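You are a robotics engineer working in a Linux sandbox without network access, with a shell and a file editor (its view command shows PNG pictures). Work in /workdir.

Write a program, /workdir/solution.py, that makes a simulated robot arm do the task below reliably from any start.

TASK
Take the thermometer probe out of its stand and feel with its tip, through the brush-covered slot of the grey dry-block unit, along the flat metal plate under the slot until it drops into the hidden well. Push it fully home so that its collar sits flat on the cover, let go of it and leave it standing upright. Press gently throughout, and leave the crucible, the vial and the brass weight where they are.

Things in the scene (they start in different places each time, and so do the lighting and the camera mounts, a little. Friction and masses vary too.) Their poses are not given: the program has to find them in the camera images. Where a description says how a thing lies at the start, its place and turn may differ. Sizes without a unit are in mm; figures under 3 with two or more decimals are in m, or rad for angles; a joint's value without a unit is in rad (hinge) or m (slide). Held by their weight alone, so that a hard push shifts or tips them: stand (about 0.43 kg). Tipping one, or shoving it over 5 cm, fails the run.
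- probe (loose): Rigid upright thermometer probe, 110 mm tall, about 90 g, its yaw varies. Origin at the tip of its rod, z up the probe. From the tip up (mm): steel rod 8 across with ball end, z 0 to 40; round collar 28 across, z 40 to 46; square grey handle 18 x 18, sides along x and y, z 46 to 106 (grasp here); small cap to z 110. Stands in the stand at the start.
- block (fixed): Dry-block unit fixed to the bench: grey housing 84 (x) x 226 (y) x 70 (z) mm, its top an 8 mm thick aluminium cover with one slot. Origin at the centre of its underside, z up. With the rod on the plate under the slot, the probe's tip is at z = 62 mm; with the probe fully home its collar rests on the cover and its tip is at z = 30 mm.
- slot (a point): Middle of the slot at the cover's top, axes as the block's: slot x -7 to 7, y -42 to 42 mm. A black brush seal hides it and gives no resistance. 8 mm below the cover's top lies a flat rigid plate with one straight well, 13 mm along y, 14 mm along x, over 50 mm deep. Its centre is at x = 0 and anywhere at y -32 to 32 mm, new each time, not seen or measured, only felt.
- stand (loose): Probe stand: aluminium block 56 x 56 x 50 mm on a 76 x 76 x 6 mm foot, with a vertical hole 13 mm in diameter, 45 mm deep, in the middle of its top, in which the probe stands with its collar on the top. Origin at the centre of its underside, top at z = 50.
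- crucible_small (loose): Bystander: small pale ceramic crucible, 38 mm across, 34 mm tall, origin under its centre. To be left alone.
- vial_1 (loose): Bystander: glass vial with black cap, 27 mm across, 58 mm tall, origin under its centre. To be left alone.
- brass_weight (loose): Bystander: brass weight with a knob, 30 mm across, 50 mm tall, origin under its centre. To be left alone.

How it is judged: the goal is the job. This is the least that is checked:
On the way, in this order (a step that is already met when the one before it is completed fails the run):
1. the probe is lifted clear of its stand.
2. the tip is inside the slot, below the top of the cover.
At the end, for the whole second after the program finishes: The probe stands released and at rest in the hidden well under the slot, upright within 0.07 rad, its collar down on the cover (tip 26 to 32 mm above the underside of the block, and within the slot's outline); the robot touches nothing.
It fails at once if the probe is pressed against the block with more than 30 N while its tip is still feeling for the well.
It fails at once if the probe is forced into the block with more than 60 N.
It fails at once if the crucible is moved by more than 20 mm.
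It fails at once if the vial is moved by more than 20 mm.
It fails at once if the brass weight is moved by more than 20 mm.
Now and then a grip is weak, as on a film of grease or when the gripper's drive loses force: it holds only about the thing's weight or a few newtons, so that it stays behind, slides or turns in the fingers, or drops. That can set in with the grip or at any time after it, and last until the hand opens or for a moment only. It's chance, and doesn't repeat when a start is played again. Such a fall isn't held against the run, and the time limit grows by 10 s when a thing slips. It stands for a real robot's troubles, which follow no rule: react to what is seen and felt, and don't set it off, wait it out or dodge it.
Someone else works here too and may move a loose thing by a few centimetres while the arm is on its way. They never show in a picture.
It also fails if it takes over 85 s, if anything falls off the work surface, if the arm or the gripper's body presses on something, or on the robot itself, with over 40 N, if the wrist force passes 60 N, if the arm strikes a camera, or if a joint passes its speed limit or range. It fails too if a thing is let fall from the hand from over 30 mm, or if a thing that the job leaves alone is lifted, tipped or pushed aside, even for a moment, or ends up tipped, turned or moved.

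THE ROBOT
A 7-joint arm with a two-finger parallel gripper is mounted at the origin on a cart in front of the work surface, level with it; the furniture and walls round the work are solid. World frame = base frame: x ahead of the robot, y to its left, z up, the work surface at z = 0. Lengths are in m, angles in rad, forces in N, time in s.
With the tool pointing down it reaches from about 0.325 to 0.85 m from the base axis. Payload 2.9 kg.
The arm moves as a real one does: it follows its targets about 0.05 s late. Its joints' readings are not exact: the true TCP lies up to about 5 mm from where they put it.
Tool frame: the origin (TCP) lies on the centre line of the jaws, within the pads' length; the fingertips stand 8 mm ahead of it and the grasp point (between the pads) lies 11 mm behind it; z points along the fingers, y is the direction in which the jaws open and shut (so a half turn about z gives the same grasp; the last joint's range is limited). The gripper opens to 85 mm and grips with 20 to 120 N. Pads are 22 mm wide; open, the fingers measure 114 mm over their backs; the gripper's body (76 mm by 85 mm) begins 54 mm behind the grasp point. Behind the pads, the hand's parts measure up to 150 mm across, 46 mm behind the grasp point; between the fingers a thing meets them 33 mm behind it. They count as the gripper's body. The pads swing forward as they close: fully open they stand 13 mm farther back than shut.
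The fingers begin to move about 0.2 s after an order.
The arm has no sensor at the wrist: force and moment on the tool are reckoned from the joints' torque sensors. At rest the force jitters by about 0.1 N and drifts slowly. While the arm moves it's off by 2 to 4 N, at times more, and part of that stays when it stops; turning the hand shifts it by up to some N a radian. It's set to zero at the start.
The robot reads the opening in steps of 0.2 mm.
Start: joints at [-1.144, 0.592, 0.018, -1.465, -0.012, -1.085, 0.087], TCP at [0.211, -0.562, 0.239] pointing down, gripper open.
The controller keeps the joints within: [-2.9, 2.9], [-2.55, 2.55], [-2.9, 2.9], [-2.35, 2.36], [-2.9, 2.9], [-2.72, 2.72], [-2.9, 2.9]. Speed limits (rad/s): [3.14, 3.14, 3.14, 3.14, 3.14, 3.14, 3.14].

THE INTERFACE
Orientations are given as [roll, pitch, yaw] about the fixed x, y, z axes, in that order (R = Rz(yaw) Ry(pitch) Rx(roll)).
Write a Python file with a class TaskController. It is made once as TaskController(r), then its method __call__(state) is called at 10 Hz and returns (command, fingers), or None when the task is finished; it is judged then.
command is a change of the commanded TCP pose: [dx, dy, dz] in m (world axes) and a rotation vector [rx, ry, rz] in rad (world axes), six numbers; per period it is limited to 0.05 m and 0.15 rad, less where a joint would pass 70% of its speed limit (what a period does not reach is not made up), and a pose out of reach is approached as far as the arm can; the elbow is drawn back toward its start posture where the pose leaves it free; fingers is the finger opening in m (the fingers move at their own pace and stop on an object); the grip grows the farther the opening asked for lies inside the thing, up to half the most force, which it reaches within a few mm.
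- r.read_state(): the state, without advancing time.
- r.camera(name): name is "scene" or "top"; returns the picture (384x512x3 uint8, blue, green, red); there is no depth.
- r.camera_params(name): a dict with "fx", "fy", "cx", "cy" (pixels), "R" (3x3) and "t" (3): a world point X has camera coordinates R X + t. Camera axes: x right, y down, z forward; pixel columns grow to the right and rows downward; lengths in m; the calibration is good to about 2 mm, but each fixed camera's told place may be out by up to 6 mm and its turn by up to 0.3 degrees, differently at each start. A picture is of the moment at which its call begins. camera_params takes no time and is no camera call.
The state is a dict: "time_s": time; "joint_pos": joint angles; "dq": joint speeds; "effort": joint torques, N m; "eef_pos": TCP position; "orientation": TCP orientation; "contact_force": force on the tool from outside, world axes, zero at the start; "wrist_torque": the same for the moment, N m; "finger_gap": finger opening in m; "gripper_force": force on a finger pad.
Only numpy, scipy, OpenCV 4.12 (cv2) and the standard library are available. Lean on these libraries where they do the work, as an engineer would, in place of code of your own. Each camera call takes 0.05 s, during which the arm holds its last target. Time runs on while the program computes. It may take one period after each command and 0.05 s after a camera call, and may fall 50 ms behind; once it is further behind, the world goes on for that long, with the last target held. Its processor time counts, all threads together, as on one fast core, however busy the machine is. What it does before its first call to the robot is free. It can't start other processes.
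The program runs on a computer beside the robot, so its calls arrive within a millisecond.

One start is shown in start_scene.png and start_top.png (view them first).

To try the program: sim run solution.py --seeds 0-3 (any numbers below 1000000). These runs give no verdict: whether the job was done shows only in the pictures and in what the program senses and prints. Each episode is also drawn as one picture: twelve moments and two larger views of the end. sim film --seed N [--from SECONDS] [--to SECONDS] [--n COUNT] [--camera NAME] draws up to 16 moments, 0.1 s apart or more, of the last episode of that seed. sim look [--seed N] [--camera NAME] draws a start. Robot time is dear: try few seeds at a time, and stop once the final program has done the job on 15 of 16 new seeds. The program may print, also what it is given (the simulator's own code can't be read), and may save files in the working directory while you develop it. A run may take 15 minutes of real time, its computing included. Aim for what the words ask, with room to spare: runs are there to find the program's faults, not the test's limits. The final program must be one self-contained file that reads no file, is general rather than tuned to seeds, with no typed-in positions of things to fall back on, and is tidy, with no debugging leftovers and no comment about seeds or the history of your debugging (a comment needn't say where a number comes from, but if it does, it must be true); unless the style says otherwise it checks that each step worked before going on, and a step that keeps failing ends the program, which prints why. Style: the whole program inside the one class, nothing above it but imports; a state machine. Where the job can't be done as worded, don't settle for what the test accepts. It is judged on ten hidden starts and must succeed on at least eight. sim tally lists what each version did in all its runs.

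View /workdir/start_scene.png

View /workdir/start_top.png

```bash
cd /workdir; ls -la; sim --help; python3 -c "import cv2,scipy,numpy;print(cv2.__version__,scipy.__version__,numpy.__version__)"; nproc
```

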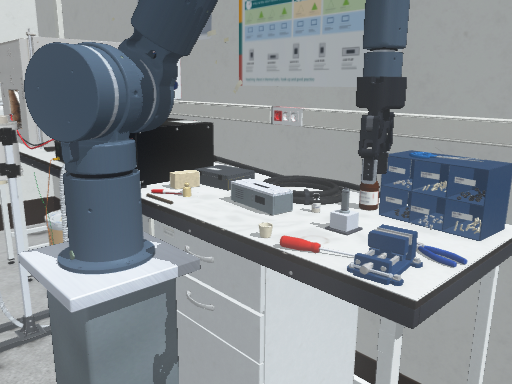

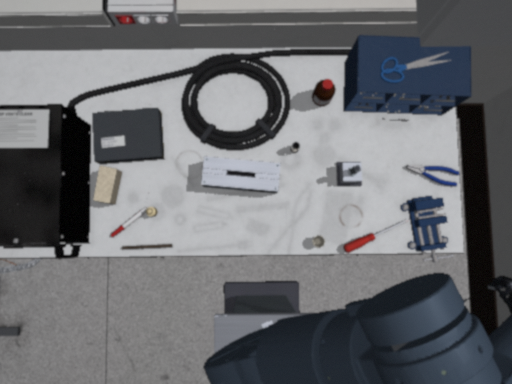

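```text
total 492
drwxr-xr-x  3 agent agent   4096 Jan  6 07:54 .
drwxr-xr-x 23 root  root    4096 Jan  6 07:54 ..
drwxr-xr-x  2 agent agent   4096 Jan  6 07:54 pics
-rw-r--r--  1 agent agent 242646 Jan  1  1970 start_scene.png
-rw-r--r--  1 agent agent 241810 Jan  1  1970 start_top.png
usage: sim [-h] {run,look,film,tally} ...

positional arguments:
  {run,look,film,tally}

options:
  -h, --help            show this help message and exit
4.12.0 1.16.1 2.3.5
4
```

```bash
cd /workdir; for c in run look film tally; do sim $c --help; done; ls pics; sim look --seed 1; sim look --seed 1 --camera top; ls pics
```

```text
usage: sim run [-h] [--seeds SEEDS] [--film] program

positional arguments:
  program

options:
  -h, --help     show this help message and exit
  --seeds SEEDS
  --film
usage: sim look [-h] [--seed SEED] [--camera CAMERA]

options:
  -h, --help       show this help message and exit
  --seed SEED
  --camera CAMERA
usage: sim film [-h] [--seed SEED] [--from START] [--to STOP] [--n N]
                [--camera CAMERA]

options:
  -h, --help       show this help message and exit
  --seed SEED
  --from START
  --to STOP
  --n N
  --camera CAMERA
usage: sim tally [-h] [program]

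positional arguments:
  program

options:
  -h, --help  show this help message and exit
picture: /workdir/pics/look_1.png
picture: /workdir/pics/look_2.png
look_1.png
look_2.png
```

```bash
cd /workdir; mkdir -p d; cat > grab.py <<'E'
import numpy as np, cv2, pickle, os, time
class TaskController:
    def __init__(s,r): s.r=r
    def __call__(s,st):
        d={n:(s.r.camera(n),s.r.camera_params(n)) for n in('top','scene')}
        d['st']=st
        d['more']=[s.r.camera('top'),s.r.camera('scene')]
        k=len(os.listdir('/workdir/d'))
        pickle.dump(d,open('/workdir/d/%02d.pkl'%k,'wb'))
        print(k,d['top'][1],d['scene'][1],st)
        return None
E
sim run grab.py --seeds 0-1; ls d pics
```

View /workdir/pics/look_1.png

```text
seed 0: ran (1.5 s)
  peaks (forces smoothed over 0.04 s; joint_speed as a share of its limit): {'wrist_N': 0.14, 'joint_speed': 0.0}
  printed:
    1 {'fx': 453.1442943881363, 'fy': 453.1442943881363, 'cx': 250.77273143217423, 'cy': 192.1552677790512, 'R': array([[ 0.00266452, -0.99999485,  0.00178978],
           [-0.99469357, -0.00283446, -0.10284294],
           [ 0.10284749, -0.00150626, -0.994696  ]]), 't': array([0.04162336, 0.53368624, 1.33155188])} {'fx': 439.9333663682231, 'fy': 439.9333663682231, 'cx': 257.36574788463224, 'cy': 187.52936596435057, 'R': array([[ 0.71250281, -0.7009534 , -0.0316872 ],
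           [-0.17041537, -0.12906239, -0.97688357],
           [ 0.68066023,  0.70143227, -0.21141054]]), 't': array([-0.35053908,  0.15802694,  1.01234041])} {'time_s': 0.0, 'joint_pos': array([-1.14439219,  0.5920233 ,  0.0199869 , -1.46511137, -0.0104972 ,
           -1.08493156,  0.08722644]), 'dq': array([-5.76297013e-03, -8.87985340e-04, -4.21769680e-03,  1.78455997e-03,
           -3.53416869e-04,  1.30085749e-03, -3.75634695e-05]), 'effort': array([-2.79739749e-01, -1.26826741e+02, -7.15218606e+00,  3.98638032e+01,
           -1.78847977e+00, -8.79891974e-02,  6.76937773e-03]), 'eef_pos': array([ 0.21245003, -0.5610968 ,  0.23890747]), 'orientation': array([-3.13975780e+00,  5.10946786e-04, -1.21013890e+00]), 'contact_force': array([0., 0., 0.]), 'wrist_torque': array([-0.00369378, -0.00238927, -0.00555603]), 'gripper_force': 0.0, 'finger_gap': 0.085338}
seed 1: ran (1.5 s)
  peaks (forces smoothed over 0.04 s; joint_speed as a share of its limit): {'wrist_N': 0.14, 'joint_speed': 0.0}
  printed:
    0 {'fx': 453.1442943881363, 'fy': 453.1442943881363, 'cx': 250.77273143217423, 'cy': 192.1552677790512, 'R': array([[-0.01926321, -0.99980161,  0.0050659 ],
           [-0.99674166,  0.01880682, -0.07843701],
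           [ 0.07832617, -0.00656034, -0.9969062 ]]), 't': array([0.03506089, 0.49947905, 1.33996249])} {'fx': 439.9333663682231, 'fy': 439.9333663682231, 'cx': 257.36574788463224, 'cy': 187.52936596435057, 'R': array([[ 0.71409518, -0.70004004, -0.00346576],
           [-0.15261233, -0.15084094, -0.97670696],
           [ 0.6832112 ,  0.69799065, -0.21454953]]), 't': array([-0.35777952,  0.15278158,  0.98798651])} {'time_s': 0.0, 'joint_pos': array([-1.14437523,  0.59203883,  0.01996326, -1.46512825, -0.01049242,
           -1.08488672,  0.08719293]), 'dq': array([-0.0056195 , -0.00052361, -0.00234579,  0.00263335, -0.00023026,
            0.00055611,  0.00024353]), 'effort': array([-2.78764212e-01, -1.26819483e+02, -7.14869643e+00,  3.98724441e+01,
           -1.78201361e+00, -8.52012619e-02,  6.65572250e-03]), 'eef_pos': array([ 0.21244941, -0.56109932,  0.23889446]), 'orientation': array([-3.13976523e+00,  4.98040414e-04, -1.21011019e+00]), 'contact_force': array([0., 0., 0.]), 'wrist_torque': array([ 0.00548275, -0.01254427,  0.00371135]), 'gripper_force': 0.0, 'finger_gap': 0.085338}
2 run
d:
00.pkl
01.pkl

pics:
look_1.png
look_2.png
```

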